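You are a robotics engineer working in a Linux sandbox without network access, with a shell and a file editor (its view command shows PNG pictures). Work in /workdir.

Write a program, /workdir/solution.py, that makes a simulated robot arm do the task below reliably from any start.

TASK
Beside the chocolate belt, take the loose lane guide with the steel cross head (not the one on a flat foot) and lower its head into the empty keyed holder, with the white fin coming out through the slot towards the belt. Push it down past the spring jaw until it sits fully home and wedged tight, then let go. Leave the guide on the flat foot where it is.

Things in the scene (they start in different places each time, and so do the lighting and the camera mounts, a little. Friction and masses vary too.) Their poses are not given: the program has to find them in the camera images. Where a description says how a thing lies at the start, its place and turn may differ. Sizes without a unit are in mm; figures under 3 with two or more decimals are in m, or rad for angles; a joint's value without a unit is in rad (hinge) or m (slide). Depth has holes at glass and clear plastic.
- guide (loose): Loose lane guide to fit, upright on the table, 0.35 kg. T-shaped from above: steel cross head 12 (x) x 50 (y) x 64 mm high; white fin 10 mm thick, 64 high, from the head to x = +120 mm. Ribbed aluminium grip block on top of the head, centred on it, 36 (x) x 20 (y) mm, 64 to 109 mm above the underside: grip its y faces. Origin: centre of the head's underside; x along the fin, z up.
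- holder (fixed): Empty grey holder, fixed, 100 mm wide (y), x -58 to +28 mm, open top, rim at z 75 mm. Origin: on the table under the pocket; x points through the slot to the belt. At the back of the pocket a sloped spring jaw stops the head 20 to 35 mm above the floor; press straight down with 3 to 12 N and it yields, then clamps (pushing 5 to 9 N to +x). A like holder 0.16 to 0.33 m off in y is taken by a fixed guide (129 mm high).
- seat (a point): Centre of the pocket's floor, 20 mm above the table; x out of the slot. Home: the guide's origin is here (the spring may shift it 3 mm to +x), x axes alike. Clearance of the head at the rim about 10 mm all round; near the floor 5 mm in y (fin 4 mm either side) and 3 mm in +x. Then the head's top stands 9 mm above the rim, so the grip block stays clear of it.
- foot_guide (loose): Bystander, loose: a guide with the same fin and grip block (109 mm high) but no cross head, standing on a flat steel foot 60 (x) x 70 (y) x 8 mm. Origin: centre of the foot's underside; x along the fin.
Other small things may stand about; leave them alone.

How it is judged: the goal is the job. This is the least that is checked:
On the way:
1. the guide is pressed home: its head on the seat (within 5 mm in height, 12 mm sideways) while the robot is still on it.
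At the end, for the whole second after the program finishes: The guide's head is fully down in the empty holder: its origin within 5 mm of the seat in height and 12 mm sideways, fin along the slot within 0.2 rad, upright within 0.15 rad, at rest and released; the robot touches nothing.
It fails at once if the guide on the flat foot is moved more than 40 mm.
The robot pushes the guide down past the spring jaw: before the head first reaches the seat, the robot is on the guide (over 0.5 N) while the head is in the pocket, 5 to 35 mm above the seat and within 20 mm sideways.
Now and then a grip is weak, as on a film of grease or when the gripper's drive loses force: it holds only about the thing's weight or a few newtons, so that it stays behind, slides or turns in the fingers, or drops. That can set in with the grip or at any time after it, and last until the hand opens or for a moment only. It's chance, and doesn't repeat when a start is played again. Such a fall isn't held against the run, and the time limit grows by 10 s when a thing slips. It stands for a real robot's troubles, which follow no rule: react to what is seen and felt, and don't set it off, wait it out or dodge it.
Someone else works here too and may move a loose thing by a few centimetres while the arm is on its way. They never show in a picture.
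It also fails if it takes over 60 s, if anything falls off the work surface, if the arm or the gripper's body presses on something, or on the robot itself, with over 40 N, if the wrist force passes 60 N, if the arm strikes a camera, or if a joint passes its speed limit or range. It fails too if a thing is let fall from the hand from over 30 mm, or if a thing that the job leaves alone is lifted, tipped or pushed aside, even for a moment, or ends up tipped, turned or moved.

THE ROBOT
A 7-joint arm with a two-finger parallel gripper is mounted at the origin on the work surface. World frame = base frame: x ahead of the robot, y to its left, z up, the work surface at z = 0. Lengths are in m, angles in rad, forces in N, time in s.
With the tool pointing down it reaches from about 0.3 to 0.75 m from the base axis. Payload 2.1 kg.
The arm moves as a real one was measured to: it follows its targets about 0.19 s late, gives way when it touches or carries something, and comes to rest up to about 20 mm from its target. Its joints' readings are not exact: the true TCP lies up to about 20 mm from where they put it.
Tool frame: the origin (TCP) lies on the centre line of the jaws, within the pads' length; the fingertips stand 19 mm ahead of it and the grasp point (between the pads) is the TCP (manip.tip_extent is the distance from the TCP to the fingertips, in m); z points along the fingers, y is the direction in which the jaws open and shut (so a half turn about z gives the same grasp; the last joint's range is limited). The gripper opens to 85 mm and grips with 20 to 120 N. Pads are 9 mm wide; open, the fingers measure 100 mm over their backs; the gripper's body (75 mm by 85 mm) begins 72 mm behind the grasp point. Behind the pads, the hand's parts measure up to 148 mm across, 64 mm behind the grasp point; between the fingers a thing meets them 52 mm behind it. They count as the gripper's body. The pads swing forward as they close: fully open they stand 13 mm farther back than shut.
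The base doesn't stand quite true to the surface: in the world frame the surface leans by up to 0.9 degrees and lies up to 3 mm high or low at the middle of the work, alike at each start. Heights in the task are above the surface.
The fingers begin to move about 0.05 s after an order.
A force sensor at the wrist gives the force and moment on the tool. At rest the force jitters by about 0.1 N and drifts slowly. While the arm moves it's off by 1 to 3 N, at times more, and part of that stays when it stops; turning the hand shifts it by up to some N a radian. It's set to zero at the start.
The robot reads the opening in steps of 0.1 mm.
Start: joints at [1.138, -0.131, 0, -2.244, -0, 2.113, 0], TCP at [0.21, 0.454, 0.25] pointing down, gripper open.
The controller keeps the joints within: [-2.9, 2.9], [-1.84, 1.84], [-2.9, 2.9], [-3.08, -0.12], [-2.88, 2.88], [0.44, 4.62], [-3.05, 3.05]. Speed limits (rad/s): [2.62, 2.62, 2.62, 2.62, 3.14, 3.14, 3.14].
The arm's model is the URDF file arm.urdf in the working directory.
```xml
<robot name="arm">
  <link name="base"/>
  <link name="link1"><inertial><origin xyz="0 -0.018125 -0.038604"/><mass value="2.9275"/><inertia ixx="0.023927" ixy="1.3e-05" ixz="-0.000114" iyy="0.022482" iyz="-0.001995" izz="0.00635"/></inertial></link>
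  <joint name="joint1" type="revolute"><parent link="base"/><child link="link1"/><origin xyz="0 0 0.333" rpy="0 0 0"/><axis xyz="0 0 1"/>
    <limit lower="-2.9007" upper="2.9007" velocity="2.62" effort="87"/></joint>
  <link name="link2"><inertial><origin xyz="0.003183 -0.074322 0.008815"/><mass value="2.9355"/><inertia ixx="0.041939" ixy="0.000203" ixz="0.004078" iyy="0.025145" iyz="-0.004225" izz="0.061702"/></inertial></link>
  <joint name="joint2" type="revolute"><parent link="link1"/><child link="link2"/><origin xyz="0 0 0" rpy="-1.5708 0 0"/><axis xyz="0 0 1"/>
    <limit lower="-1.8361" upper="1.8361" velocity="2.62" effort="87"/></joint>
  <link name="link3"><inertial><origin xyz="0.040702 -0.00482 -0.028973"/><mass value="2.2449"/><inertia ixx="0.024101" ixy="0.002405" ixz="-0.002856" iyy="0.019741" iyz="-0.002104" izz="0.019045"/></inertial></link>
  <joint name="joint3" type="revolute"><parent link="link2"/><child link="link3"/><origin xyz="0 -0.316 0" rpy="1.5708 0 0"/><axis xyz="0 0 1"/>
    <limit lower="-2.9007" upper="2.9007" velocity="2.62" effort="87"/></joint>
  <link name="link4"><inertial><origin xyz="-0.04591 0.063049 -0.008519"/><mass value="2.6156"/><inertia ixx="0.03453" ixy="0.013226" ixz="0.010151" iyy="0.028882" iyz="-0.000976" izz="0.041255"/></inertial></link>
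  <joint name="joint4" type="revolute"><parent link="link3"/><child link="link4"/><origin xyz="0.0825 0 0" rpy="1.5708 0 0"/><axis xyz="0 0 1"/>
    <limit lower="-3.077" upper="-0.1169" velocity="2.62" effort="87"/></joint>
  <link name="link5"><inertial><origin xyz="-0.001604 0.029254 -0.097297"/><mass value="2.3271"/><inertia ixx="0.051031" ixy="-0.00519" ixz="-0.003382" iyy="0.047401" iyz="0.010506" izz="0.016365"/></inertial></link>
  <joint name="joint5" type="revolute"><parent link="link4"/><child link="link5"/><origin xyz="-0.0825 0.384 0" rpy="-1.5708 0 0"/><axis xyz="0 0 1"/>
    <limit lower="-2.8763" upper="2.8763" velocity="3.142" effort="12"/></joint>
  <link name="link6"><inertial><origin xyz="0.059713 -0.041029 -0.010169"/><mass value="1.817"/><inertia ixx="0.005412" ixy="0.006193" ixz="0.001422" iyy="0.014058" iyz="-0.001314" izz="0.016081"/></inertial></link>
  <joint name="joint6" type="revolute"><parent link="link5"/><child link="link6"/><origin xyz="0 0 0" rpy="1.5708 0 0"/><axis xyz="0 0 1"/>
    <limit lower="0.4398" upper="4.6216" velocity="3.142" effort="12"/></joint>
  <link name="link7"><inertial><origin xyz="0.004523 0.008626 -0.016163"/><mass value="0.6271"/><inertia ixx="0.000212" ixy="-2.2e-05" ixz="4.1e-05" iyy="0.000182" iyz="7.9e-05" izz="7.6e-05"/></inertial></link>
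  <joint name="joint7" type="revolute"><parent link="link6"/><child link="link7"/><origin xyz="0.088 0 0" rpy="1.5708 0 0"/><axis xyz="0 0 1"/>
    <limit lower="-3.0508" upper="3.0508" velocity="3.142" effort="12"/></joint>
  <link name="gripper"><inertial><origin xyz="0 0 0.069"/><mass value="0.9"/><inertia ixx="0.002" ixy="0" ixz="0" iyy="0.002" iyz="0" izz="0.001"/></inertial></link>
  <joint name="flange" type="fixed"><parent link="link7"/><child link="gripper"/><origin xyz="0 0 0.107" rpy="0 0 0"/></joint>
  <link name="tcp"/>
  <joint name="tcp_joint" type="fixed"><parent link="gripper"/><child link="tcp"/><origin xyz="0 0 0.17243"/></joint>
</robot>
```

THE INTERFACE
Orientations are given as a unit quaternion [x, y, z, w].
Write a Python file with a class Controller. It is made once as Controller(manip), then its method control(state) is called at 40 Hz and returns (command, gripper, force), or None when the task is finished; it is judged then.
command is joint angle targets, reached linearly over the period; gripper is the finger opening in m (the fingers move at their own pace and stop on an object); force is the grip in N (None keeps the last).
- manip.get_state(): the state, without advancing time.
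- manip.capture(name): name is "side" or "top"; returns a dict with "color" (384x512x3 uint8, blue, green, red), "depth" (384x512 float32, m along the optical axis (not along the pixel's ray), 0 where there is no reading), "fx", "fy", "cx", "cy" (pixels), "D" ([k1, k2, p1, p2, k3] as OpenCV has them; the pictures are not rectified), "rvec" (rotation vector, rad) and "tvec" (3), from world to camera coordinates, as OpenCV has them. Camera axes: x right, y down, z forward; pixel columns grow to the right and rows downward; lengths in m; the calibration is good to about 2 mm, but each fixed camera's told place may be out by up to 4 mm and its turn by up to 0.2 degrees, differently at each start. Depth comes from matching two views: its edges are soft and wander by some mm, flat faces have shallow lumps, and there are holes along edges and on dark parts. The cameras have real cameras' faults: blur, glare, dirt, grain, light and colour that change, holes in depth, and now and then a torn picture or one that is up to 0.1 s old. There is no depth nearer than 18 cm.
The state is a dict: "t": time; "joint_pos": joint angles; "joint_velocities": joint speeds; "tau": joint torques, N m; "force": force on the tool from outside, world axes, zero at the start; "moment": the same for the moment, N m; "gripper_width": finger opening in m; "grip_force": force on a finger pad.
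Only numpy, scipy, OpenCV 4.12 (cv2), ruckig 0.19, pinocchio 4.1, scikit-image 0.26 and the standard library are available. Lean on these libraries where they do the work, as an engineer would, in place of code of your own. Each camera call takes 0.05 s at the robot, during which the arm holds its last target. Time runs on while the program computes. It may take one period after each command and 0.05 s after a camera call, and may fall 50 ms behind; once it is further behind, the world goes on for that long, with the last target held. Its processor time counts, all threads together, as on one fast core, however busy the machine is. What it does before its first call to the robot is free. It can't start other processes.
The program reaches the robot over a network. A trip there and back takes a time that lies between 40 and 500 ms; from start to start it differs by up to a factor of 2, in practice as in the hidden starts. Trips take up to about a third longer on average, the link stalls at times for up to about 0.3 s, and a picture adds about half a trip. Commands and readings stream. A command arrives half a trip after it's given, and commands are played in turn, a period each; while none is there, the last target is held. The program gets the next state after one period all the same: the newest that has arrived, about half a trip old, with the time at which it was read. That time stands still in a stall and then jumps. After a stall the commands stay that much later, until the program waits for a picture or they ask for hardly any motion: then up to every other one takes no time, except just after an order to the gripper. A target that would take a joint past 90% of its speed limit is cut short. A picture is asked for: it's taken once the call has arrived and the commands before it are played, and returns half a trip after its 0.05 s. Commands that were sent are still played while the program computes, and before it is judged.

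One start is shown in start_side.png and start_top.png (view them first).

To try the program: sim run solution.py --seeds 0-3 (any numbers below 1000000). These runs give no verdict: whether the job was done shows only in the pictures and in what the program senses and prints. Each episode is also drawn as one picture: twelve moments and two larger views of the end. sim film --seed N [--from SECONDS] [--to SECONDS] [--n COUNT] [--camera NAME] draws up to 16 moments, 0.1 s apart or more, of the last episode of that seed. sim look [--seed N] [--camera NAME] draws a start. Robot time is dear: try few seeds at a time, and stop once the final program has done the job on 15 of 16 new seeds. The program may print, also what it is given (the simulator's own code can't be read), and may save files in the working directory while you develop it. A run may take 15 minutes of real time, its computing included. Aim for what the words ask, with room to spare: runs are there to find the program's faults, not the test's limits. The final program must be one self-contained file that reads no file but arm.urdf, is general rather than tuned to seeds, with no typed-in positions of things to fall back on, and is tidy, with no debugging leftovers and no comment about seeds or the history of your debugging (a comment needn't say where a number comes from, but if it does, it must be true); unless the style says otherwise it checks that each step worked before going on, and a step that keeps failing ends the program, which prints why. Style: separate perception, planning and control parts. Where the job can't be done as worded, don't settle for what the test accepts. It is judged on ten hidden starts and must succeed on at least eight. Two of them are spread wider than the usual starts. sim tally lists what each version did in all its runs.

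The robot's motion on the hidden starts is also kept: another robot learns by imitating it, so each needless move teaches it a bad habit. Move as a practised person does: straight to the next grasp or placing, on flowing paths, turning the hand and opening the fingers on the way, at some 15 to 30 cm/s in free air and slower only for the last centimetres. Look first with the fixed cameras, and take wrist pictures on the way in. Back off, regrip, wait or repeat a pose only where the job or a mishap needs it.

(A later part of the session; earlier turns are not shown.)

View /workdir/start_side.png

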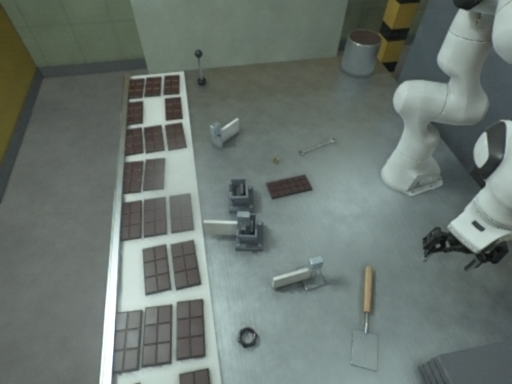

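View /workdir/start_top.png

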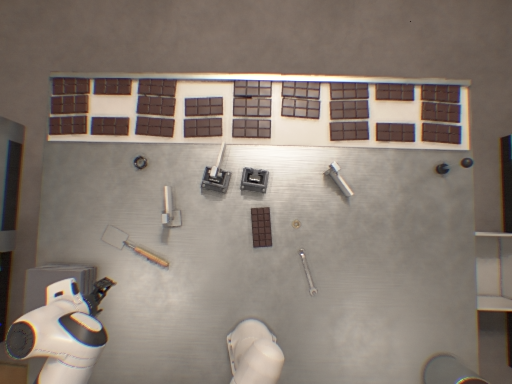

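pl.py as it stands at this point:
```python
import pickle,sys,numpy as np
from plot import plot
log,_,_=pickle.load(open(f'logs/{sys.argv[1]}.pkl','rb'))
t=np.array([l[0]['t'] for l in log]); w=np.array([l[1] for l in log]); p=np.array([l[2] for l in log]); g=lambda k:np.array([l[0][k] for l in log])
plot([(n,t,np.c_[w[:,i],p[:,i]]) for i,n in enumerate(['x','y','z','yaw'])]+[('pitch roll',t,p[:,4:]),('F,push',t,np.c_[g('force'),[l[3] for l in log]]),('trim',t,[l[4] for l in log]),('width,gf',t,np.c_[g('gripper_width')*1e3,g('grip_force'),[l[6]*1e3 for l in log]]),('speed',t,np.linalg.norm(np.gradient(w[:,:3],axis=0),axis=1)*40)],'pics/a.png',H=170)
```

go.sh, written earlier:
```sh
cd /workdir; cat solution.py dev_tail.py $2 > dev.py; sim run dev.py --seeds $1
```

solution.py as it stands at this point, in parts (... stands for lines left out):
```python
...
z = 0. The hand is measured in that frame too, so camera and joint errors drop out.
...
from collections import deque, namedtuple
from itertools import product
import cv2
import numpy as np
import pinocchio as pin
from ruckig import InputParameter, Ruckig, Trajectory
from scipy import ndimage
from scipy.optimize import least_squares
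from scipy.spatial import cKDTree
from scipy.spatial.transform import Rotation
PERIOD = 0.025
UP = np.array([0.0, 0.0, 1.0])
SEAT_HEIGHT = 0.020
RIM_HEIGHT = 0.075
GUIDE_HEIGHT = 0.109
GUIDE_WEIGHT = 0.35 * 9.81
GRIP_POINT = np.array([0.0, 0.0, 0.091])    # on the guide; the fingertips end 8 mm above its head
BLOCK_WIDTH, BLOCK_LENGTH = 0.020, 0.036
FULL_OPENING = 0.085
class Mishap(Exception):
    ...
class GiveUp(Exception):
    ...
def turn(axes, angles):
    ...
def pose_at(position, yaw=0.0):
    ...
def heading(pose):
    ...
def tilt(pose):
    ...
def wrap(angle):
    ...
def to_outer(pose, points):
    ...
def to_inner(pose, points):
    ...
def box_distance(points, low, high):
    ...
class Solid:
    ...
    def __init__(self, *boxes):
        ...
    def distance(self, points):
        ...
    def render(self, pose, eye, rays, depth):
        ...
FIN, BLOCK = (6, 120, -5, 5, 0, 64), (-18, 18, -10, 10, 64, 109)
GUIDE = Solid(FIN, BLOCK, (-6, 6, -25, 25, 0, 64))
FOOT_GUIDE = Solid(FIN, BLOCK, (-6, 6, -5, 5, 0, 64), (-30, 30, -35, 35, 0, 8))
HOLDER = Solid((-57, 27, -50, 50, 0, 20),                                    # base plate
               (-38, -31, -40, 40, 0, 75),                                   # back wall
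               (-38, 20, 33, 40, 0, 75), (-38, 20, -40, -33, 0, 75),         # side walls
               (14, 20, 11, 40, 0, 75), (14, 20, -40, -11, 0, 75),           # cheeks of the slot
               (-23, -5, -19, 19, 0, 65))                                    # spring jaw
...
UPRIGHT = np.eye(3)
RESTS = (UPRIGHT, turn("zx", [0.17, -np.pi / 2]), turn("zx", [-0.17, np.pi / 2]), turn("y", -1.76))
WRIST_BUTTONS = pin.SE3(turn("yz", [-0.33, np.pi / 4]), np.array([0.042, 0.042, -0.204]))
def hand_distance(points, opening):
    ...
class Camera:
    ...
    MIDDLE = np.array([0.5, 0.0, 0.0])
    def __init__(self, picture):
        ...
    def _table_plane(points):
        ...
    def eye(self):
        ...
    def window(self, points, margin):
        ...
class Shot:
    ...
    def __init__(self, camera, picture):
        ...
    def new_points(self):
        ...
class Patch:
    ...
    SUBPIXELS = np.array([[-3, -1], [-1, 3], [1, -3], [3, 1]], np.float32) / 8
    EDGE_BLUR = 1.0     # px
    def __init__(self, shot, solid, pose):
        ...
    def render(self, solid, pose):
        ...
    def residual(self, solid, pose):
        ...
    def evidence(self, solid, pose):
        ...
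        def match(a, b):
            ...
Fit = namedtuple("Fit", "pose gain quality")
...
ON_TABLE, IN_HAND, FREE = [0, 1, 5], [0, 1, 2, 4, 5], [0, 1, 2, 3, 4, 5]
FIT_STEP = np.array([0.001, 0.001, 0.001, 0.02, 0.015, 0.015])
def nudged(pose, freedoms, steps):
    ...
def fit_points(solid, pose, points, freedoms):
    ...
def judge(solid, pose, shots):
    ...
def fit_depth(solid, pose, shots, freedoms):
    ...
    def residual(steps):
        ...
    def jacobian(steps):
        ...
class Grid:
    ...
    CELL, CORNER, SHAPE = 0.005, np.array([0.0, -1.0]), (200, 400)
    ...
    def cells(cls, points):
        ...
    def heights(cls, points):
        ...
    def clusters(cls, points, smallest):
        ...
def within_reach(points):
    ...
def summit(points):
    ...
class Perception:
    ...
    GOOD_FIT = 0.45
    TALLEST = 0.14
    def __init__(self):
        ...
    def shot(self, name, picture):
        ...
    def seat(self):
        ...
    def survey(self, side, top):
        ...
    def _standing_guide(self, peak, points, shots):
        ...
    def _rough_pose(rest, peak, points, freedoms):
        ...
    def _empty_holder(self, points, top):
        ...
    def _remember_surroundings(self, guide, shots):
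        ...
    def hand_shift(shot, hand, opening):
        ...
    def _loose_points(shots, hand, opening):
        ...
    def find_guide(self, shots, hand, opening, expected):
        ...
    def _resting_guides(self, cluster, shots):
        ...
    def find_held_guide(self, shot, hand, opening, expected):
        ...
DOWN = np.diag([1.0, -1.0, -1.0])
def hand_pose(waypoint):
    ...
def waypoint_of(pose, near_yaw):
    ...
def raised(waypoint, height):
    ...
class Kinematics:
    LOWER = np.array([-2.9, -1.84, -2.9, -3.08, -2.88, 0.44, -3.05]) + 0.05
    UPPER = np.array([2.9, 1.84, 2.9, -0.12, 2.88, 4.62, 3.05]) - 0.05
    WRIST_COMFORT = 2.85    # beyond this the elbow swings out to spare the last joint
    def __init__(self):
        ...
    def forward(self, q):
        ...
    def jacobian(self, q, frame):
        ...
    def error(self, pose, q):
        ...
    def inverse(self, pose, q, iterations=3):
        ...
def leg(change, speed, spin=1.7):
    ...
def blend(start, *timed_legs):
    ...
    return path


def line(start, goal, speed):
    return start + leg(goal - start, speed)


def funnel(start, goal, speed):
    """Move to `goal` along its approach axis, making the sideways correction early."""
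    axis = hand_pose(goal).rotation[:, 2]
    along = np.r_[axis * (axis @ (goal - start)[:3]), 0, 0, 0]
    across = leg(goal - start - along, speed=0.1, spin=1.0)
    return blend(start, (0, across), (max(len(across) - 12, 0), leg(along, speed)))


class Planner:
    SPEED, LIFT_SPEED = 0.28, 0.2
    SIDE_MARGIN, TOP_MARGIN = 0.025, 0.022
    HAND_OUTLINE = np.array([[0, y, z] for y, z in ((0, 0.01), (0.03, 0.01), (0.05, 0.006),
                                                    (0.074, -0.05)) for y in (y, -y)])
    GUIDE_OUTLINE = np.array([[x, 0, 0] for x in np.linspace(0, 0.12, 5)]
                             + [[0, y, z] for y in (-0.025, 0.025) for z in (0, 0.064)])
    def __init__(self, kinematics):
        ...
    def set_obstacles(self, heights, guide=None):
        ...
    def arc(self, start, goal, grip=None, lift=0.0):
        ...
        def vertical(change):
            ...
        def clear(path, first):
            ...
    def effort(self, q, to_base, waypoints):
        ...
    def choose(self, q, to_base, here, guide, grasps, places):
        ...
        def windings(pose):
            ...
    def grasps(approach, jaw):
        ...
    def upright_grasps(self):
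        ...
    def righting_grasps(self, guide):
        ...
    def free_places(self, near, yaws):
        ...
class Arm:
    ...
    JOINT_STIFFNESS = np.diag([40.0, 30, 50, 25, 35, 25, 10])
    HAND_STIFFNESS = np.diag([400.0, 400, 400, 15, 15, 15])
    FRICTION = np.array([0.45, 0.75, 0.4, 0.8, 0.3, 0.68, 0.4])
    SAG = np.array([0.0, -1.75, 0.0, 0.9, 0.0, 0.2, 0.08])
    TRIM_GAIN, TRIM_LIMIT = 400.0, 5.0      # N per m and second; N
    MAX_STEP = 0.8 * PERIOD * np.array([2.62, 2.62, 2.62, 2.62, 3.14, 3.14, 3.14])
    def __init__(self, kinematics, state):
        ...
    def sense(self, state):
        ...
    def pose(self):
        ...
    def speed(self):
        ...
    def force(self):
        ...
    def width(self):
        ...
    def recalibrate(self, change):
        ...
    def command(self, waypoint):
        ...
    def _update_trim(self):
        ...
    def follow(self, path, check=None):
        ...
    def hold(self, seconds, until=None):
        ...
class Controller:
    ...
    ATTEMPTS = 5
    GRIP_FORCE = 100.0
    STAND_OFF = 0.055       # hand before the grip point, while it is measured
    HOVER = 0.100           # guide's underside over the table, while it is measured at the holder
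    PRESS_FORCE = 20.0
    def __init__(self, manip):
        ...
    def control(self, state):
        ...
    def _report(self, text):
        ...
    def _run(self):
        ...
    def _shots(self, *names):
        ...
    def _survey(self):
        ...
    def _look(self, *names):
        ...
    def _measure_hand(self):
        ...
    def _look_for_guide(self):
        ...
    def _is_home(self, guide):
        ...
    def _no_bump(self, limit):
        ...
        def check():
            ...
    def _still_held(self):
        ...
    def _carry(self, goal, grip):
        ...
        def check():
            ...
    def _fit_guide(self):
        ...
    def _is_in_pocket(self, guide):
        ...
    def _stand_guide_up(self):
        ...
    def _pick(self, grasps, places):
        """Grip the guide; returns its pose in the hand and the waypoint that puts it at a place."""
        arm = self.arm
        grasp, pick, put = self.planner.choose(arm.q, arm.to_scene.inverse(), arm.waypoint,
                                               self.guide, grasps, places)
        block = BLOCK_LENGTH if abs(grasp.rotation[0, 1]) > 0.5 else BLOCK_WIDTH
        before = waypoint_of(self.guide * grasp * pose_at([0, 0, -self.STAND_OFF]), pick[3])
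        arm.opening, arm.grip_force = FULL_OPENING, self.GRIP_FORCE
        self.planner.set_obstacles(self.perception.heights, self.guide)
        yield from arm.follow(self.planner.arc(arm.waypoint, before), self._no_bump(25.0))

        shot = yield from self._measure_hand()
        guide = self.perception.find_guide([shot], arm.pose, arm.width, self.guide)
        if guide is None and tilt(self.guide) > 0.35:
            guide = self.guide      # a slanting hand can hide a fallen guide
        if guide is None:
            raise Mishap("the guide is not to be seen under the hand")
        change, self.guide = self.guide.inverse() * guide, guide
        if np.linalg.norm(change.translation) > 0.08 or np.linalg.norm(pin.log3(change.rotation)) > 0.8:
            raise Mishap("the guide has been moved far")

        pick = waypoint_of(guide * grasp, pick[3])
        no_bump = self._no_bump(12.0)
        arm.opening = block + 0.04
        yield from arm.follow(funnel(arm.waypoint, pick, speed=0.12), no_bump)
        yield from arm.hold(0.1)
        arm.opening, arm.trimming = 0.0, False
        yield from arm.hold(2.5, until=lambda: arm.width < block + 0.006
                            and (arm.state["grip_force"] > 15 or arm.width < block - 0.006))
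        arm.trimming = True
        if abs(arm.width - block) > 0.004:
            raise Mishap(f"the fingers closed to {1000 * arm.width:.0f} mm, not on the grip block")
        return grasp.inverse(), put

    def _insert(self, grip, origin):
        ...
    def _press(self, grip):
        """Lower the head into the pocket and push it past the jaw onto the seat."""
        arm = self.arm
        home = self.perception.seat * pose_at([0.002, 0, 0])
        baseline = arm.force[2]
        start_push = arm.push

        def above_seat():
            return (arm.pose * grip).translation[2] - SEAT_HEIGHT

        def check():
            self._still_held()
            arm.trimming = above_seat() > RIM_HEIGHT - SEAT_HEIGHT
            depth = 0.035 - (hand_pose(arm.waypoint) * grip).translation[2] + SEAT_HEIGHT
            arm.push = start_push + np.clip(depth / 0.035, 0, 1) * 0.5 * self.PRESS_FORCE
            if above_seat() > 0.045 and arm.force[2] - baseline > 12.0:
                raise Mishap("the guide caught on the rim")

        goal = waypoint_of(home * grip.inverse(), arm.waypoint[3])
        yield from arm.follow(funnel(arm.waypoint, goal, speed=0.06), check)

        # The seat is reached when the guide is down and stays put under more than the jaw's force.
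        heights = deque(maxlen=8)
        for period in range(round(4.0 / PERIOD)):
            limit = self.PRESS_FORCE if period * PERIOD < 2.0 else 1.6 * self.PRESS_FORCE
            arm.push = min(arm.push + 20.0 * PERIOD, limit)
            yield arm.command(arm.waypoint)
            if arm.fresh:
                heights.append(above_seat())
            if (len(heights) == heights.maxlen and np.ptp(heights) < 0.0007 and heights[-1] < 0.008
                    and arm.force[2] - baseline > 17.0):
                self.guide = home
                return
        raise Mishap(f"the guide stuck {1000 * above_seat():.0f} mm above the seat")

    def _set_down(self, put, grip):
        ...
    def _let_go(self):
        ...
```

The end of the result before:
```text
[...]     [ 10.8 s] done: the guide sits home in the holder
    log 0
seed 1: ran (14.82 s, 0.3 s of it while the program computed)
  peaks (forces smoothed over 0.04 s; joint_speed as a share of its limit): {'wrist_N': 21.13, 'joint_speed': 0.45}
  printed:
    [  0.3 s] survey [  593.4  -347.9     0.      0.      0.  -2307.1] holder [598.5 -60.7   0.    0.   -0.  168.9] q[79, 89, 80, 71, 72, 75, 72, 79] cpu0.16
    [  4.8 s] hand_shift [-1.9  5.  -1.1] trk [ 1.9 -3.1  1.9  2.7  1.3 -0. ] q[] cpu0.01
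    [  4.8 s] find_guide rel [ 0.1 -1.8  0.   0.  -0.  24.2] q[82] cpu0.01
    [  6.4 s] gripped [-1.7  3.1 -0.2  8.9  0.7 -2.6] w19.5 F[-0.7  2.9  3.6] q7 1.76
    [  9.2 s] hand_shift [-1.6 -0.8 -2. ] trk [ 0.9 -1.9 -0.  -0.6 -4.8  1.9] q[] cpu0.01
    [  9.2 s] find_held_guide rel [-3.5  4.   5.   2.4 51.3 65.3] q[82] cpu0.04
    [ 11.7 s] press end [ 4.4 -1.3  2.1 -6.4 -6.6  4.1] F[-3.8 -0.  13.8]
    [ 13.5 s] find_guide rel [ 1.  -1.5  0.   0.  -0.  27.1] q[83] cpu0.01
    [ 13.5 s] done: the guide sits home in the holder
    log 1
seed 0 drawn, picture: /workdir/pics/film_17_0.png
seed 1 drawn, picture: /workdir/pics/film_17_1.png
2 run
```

```bash
cd /workdir; python3 pl.py 1
```

View /workdir/pics/film_17_1.png

View /workdir/pics/a.png

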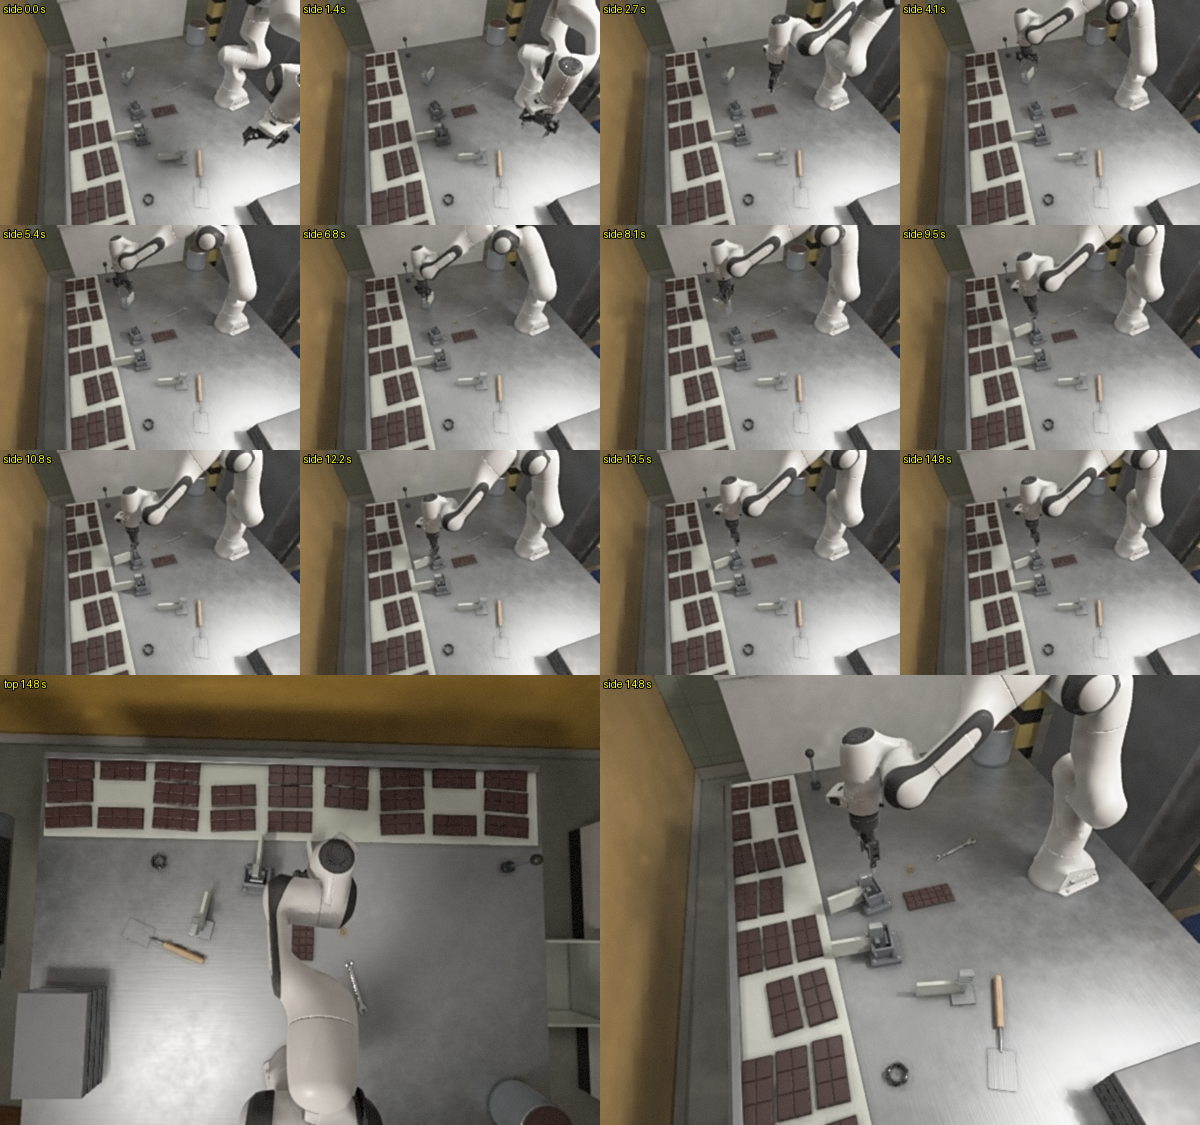

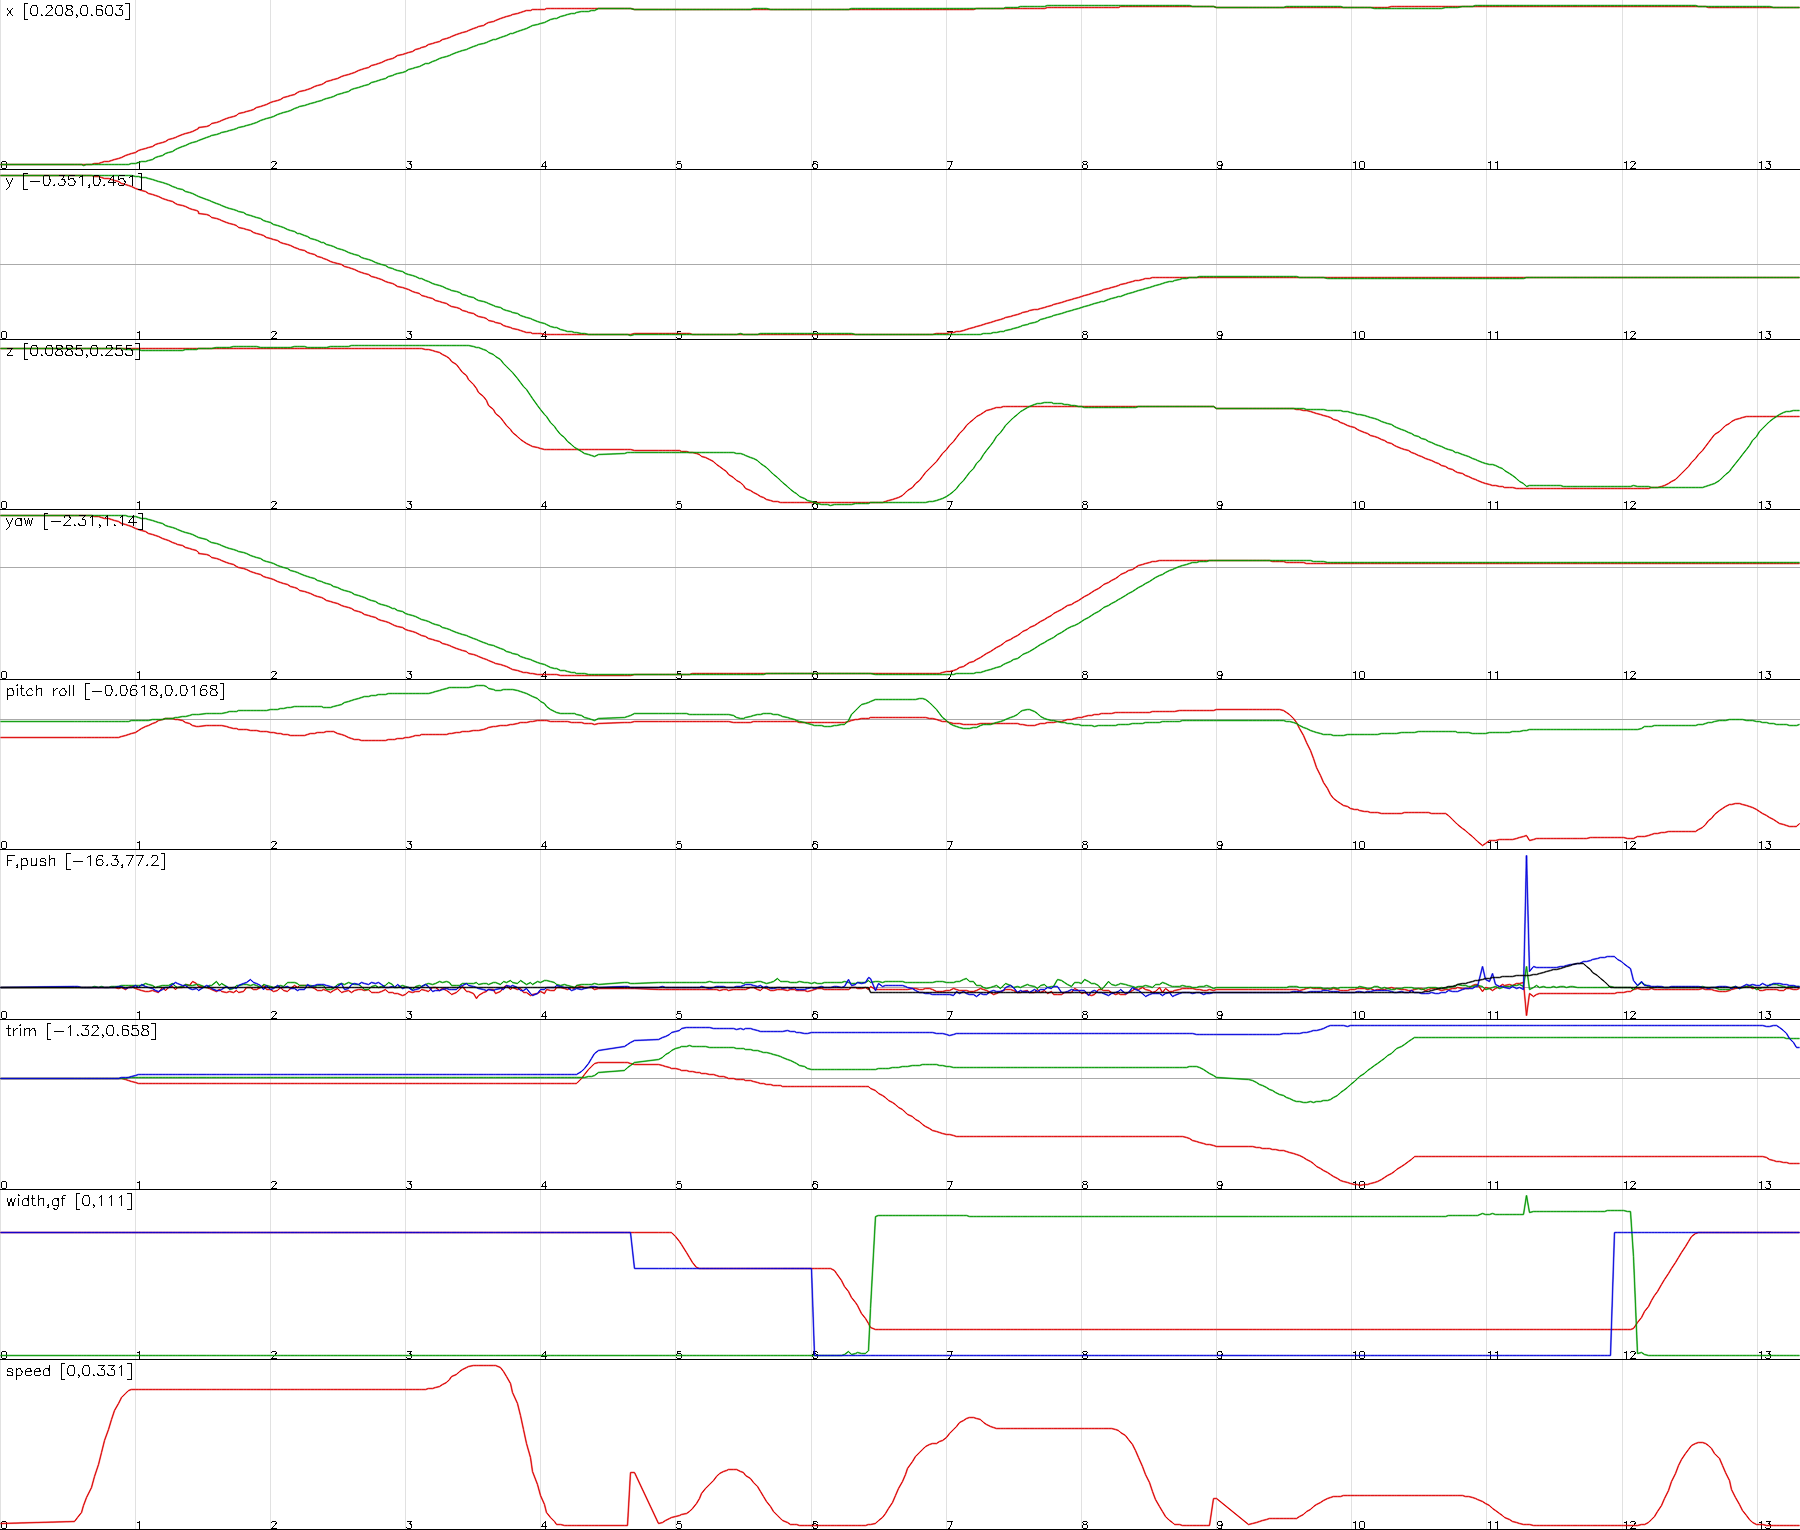

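```bash
cd /workdir; cat > ed.py <<'E'
s=open('/workdir/solution.py').read()
def rep(a,b):
    global s
    assert s.count(a)==1,a
    s=s.replace(a,b)
def between(a,b,new):
    global s
    i=s.index(a); j=s.index(b,i); s=s[:i]+new+s[j:]
def save(): open('/workdir/solution.py','w').write(s)
E
python3 - <<'E'
from ed import *
between("def funnel(","class Planner",'''def funnel(start, goal, speed, last=0.0, last_speed=0.03):
    """Move to `goal` along its approach axis, making the sideways correction early and
    covering the `last` stretch slowly."""
    axis = np.r_[hand_pose(goal).rotation[:, 2], 0, 0, 0]
    distance = axis @ (goal - start)
    last = np.clip(distance, 0, last)
    across = leg(goal - start - distance * axis, speed=0.1, spin=1.0)
    along = leg((distance - last) * axis, speed)
    go = max(len(across) - 14, 0)
    legs = [(0, across), (go, along)]
    if last:
        legs.append((go + max(len(along) - 18, 0), leg(last * axis, last_speed)))
    return blend(start, *legs)


''')
rep("np.clip(depth / 0.035, 0, 1) * 0.5 * self.PRESS_FORCE","np.clip(depth / 0.035, 0, 1) * 6.0")
rep("funnel(arm.waypoint, goal, speed=0.06)","funnel(arm.waypoint, goal, speed=0.08, last=0.03)")
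rep("arm.push + 20.0 * PERIOD","arm.push + 16.0 * PERIOD")
rep("abs(arm.width - block) > 0.004","abs(arm.width - block) > 0.005")
save()
E
sh go.sh 2-9 | grep -v drawn
```

```text
seed 2: ran (18.92 s, 0.32 s of it while the program computed)
  peaks (forces smoothed over 0.04 s; joint_speed as a share of its limit): {'wrist_N': 21.7, 'joint_speed': 0.43}; upsets: ['guide was moved 19 mm at 3.7 s']
  printed:
    [  0.4 s] survey [  578.6  -242.3     0.      0.      0.  -2456.7] holder [ 475.4   36.1    0.     0.     0.  -177.8] q[70, 75, 81, 77, 77, 79, 72, 77] cpu0.16
    [  4.3 s] hand_shift [-1.3  9.  -3.5] trk [ 0.4  3.5  4.  -1.3  7.4  2.2] q[] cpu0.01
    [  4.3 s] find_guide None q[81, 43] cpu0.07
    [  4.3 s] the guide is not to be seen under the hand
    [  5.8 s] find_guide rel [ -8.8  16.5   0.    0.    0.  -14.2] q[77, 77] cpu0.03
    [  7.3 s] hand_shift [0.4 0.8 1.4] trk [ 2.  -0.6  3.7  5.6  4.1 -5.1] q[] cpu0.01
    [  7.3 s] find_guide rel [-0.2 -0.4  0.   0.  -0.  34.8] q[83] cpu0.01
    [  8.8 s] gripped [-1.3  2.3 -1.8  5.   5.7 -4.6] w19.3 F[ 0.3 -0.9  4. ] q7 -1.10
    [ 12.1 s] hand_shift [-0.8 -4.4  3.2] trk [ 1.7 -0.6  1.7 -2.7  7.6  4.2] q[] cpu0.01
    [ 12.1 s] find_held_guide rel [-9.8  1.2  0.8  0.2 64.6  4.5] q[83] cpu0.03
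    [ 15.8 s] press end [ 0.8 -1.   0.1  0.6  4.3  4.2] F[-2.1  0.8 20.8]
    [ 17.6 s] find_guide rel [ 1.  -1.7  0.   0.   0.  -1. ] q[80] cpu0.01
    [ 17.6 s] done: the guide sits home in the holder
    log 5
seed 3: ran (14.94 s, 0.32 s of it while the program computed)
  peaks (forces smoothed over 0.04 s; joint_speed as a share of its limit): {'wrist_N': 17.19, 'joint_speed': 0.39}; upsets: ['guide was moved 25 mm at 1.6 s']
  printed:
    [  0.3 s] survey [  543.6   392.6     0.      0.      0.  -2898.2] holder [ 607.4 -155.8    0.     0.    -0.    42.2] q[77, 86, 85, 80, 80, 82, 75, 85] cpu0.14
    [  3.0 s] hand_shift [-3.1  2.5 -3. ] trk [ 5.9  0.8  2.2  9.6 10.8  2.3] q[] cpu0.01
    [  3.0 s] find_guide rel [  8.6 -24.   -2.3 -10.5 -19.3  -8.5] q[84, 87] cpu0.08
    [  4.9 s] gripped [-1.1 -0.9  1.   1.6  6.   2. ] w18.6 F[-0.1 -0.6  3.8] q7 0.41
    [  8.4 s] hand_shift [-0.4  3.4  2.7] trk [ 3.2 -3.7  3.3 -0.2  7.4  0.1] q[] cpu0.01
    [  8.4 s] find_held_guide rel [-16.    4.3   0.4   1.3  50.1  24.8] q[84] cpu0.03
    [ 11.7 s] press end [ 4.3  0.  -0.7 -7.4 -3.4  4.7] F[-3.3  0.2 12.9]
    [ 13.6 s] find_guide rel [ 0.9 -1.   0.   0.  -0.   3.4] q[84] cpu0.01
    [ 13.6 s] done: the guide sits home in the holder
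    log 2
seed 4: ran (15.72 s, 0.31 s of it while the program computed)
  peaks (forces smoothed over 0.04 s; joint_speed as a share of its limit): {'wrist_N': 16.27, 'joint_speed': 0.33}
  printed:
    [  0.2 s] survey [ 467.5 -345.9    0.     0.     0.   -30.4] holder [ 639.7  227.4    0.     0.     0.  -186.6] q[78, 73, 75, 74, 74, 75, 75, 69] cpu0.17
    [  4.4 s] hand_shift [-2.3  7.3 -4.3] trk [2.  2.9 4.2 2.1 5.6 1.7] q[] cpu0.01
    [  4.4 s] find_guide rel [  0.5  -0.1   0.    0.    0.  -14.8] q[77] cpu0.01
    [  6.0 s] gripped [-0.1 -0.  -1.5  1.6 -1.8 -1.3] w19.5 F[-1.1  0.8  4.6] q7 -0.58
    [  9.4 s] hand_shift [-2.8 -4.8 -2.1] trk [-0.1 -1.2  2.3 -5.9  4.8 -2.2] q[] cpu0.01
    [  9.4 s] find_held_guide rel [ -5.2  -2.5   0.1   0.3  16.5 -37.6] q[75] cpu0.04
    [ 12.6 s] press end [ 2.7 -1.  -2.1 -0.5 -1.8  3.3] F[-3.  -0.4 13. ]
    [ 14.4 s] find_guide rel [ 1.2 -1.1  0.   0.  -0.   8.8] q[87] cpu0.01
    [ 14.4 s] done: the guide sits home in the holder
    log 3
seed 5: ran (14.49 s, 0.28 s of it while the program computed)
  peaks (forces smoothed over 0.04 s; joint_speed as a share of its limit): {'wrist_N': 18.76, 'joint_speed': 0.24}
  printed:
    [  0.5 s] survey [ 572.5  220.6    0.     0.     0.  -235.1] holder [ 538.9 -201.9    0.     0.     0.  -102. ] q[71, 77, 84, 81, 81, 82, 72, 79] cpu0.17
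    [  3.5 s] hand_shift [-3.4  0.3 -1.8] trk [5.1 0.3 2.3 6.6 3.8 2.3] q[] cpu0.01
    [  3.5 s] find_guide rel [-0.7 -0.5  0.   0.  -0.  11.6] q[88] cpu0.01
    [  5.0 s] gripped [-1.2 -0.4 -2.2  2.6  3.4 -4.4] w19.3 F[0.3 0.4 2.4] q7 0.60
    [  8.1 s] hand_shift [2.7 2.7 0.2] trk [-0.8  0.6  0.7  6.8 -2.1  2.7] q[] cpu0.01
    [  8.1 s] find_held_guide rel [ 2.3  9.3  5.8 -0.3 18.8 15. ] q[83] cpu0.03
    [ 11.3 s] press end [ 3.7  2.5  3.8  1.  -4.6  0.3] F[-1.6  1.8 14. ]
    [ 13.2 s] find_guide rel [ 2.8 -1.1  0.   0.  -0.  27.4] q[85] cpu0.01
    [ 13.2 s] done: the guide sits home in the holder
    log 4
seed 6: ran (15.72 s, 0.24 s of it while the program computed)
  peaks (forces smoothed over 0.04 s; joint_speed as a share of its limit): {'wrist_N': 17.92, 'joint_speed': 0.31}
  printed:
    [  0.3 s] survey [  538.9  -234.2     0.      0.      0.  -1460.9] holder [562.2 202.6   0.    0.    0.  -35.9] q[70, 77, 80, 83, 83, 82, 72, 76] cpu0.19
    [  4.5 s] hand_shift [-5.6  7.9  1.6] trk [ 4.5 -1.6  3.4  3.9  1.8  1.3] q[] cpu0.02
    [  4.5 s] find_guide rel [  1.   -0.7   0.    0.    0.  -10. ] q[86] cpu0.01
    [  6.2 s] gripped [ 0.6  2.6  1.   7.5 -3.1  0.3] w18.6 F[-1.3 -2.   4.8] q7 1.07
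    [  9.2 s] hand_shift [-0.6 -2.7 -3.4] trk [-0.2 -2.1 -0.9 -1.7  3.   0.2] q[] cpu0.01
    [  9.2 s] find_held_guide rel [-3.7 -1.1  2.4 -0.1 23.2 -5.4] q[85] cpu0.03
    [ 12.4 s] press end [ 3.4 -0.1  0.2  2.6 -5.2 -4.1] F[-0.5 -0.8 14.3]
    [ 14.4 s] find_guide rel [ 1.8 -1.4  0.   0.   0.  -3.1] q[88] cpu0.01
    [ 14.4 s] done: the guide sits home in the holder
    log 8
seed 7: ran (13.53 s, 0.26 s of it while the program computed)
  peaks (forces smoothed over 0.04 s; joint_speed as a share of its limit): {'wrist_N': 17.59, 'joint_speed': 0.25}
  printed:
    [  0.3 s] survey [490.6 363.8   0.    0.   -0.  783.1] holder [573.  -91.    0.    0.    0.  -77.2] q[75, 65, 82, 79, 79, 80, 78, 66] cpu0.16
    [  2.7 s] hand_shift [-4.4  0.3 -2.8] trk [ 3.7  3.1  2.7  3.5  7.5 -2.6] q[] cpu0.01
    [  2.7 s] find_guide rel [ 0.7  0.1  0.   0.  -0.   2. ] q[86] cpu0.01
    [  4.3 s] gripped [-0.6  0.2 -1.7  2.9 -0.1  1.8] w17.9 F[-0.1  0.1  0.8] q7 -0.14
    [  7.3 s] hand_shift [2.2 4.1 1.3] trk [-0.6  1.   0.8  6.8 -0.3  2.1] q[] cpu0.01
    [  7.3 s] find_held_guide rel [  1.2   5.3   1.9  -0.7  21.2 -62.2] q[81] cpu0.03
    [ 10.4 s] press end [ 2.1  3.8  0.8  5.3 -3.8 -3. ] F[-3.5  1.3 14.1]
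    [ 12.2 s] find_guide rel [  0.9   0.6   0.    0.    0.  -19.6] q[81] cpu0.01
    [ 12.2 s] done: the guide sits home in the holder
    log 6
seed 8: ran (12.95 s, 0.23 s of it while the program computed)
  peaks (forces smoothed over 0.04 s; joint_speed as a share of its limit): {'wrist_N': 18.41, 'joint_speed': 0.23}; upsets: ['guide was moved 16 mm at 2.1 s']
  printed:
    [  0.4 s] survey [460.3 233.7   0.    0.   -0.  487.7] holder [478.9 110.7   0.    0.   -0.   94.2] q[75, 82, 82, 78, 78, 80, 74, 84] cpu0.17
    [  2.8 s] hand_shift [-7.9 -5.3 -1.8] trk [2.4 3.  1.7 5.  2.5 3.4] q[] cpu0.01
    [  2.8 s] find_guide rel [15.6  8.2  0.   0.  -0.   2. ] q[83, 83] cpu0.04
    [  4.7 s] gripped [-0.7  1.8 -1.9  3.9  0.6 -0.8] w18.6 F[-0.6  0.4  1.2] q7 0.01
    [  6.7 s] hand_shift [1.4 1.7 2. ] trk [ 1.2  2.9 -1.2  4.7 -1.1  2.8] q[] cpu0.00
    [  6.7 s] find_held_guide rel [  0.9   1.3   2.   -0.4  17.8 -49.7] q[80] cpu0.04
    [  9.7 s] press end [ 4.9  1.8  1.5  6.2 -8.5 -1.9] F[-3.1  1.6 14.4]
    [ 11.6 s] find_guide rel [ 0.7  0.7  0.   0.  -0.   1.8] q[86] cpu0.01
    [ 11.6 s] done: the guide sits home in the holder
    log 7
seed 9: ran (24.57 s, 0.42 s of it while the program computed)
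  peaks (forces smoothed over 0.04 s; joint_speed as a share of its limit): {'wrist_N': 17.8, 'joint_speed': 0.61}; upsets: ['guide was moved 22 mm at 4.0 s']
  printed:
    [  0.3 s] survey [ 642.6 -298.8    0.     0.    -0.  2361.7] holder [ 495.7 -110.9    0.     0.    -0.    89.1] q[74, 72, 82, 76, 76, 78, 74, 79] cpu0.17
    [  5.0 s] hand_shift [-3.  15.  -4.3] trk [3.5 0.8 1.5 4.2 3.6 1.1] q[] cpu0.01
    [  5.0 s] find_guide None q[78, 14] cpu0.06
    [  5.0 s] the guide is not to be seen under the hand
    [  6.5 s] find_guide rel [ 6.5 19.3  0.   0.   0.  -4.9] q[77, 78] cpu0.03
    [  8.0 s] hand_shift [ 1.1  0.6 -0.8] trk [ 0.   0.2  4.1  2.4 -4.2  2.6] q[] cpu0.00
    [  8.0 s] find_guide rel [-0.1 -0.1  0.   0.   0.  -3. ] q[71] cpu0.01
    [  9.5 s] gripped [ 1.  -0.9 -3.4 -2.  -2.2  1.7] w19.3 F[-2.1 -1.1  0.5] q7 0.33
    [ 10.5 s] the guide slipped out of the fingers
    [ 12.3 s] find_guide rel [ -8.6  -1.9   0.    0.    0.  -23.8] q[79, 79] cpu0.04
    [ 13.9 s] hand_shift [-0.  -0.1  2. ] trk [ 0.9  2.5  7.  -0.9 -3.4  5.2] q[] cpu0.01
    [ 13.9 s] find_guide rel [ -1.3   2.    0.    0.    0.  -27.9] q[79] cpu0.00
    [ 15.5 s] gripped [-0.5 -0.6 -1.2 -1.   1.5  0.6] w18.6 F[-2.2 -0.6  3.3] q7 0.37
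    [ 18.1 s] hand_shift [ 0.6 -3.2  1.3] trk [ 0.7  3.1 -1.  -2.2  5.5 -5.3] q[] cpu0.01
    [ 18.1 s] find_held_guide rel [-15.4   5.6   5.    1.2 106.   17.9] q[80] cpu0.04
    [ 21.3 s] press end [ 4.8 -0.8  2.2 -8.9 -8.3 10. ] F[-3.7  1.7 12.8]
    [ 23.2 s] find_guide rel [ 0.8 -1.6  0.   0.  -0.  30.4] q[84] cpu0.01
    [ 23.2 s] done: the guide sits home in the holder
    log 9
8 run
```

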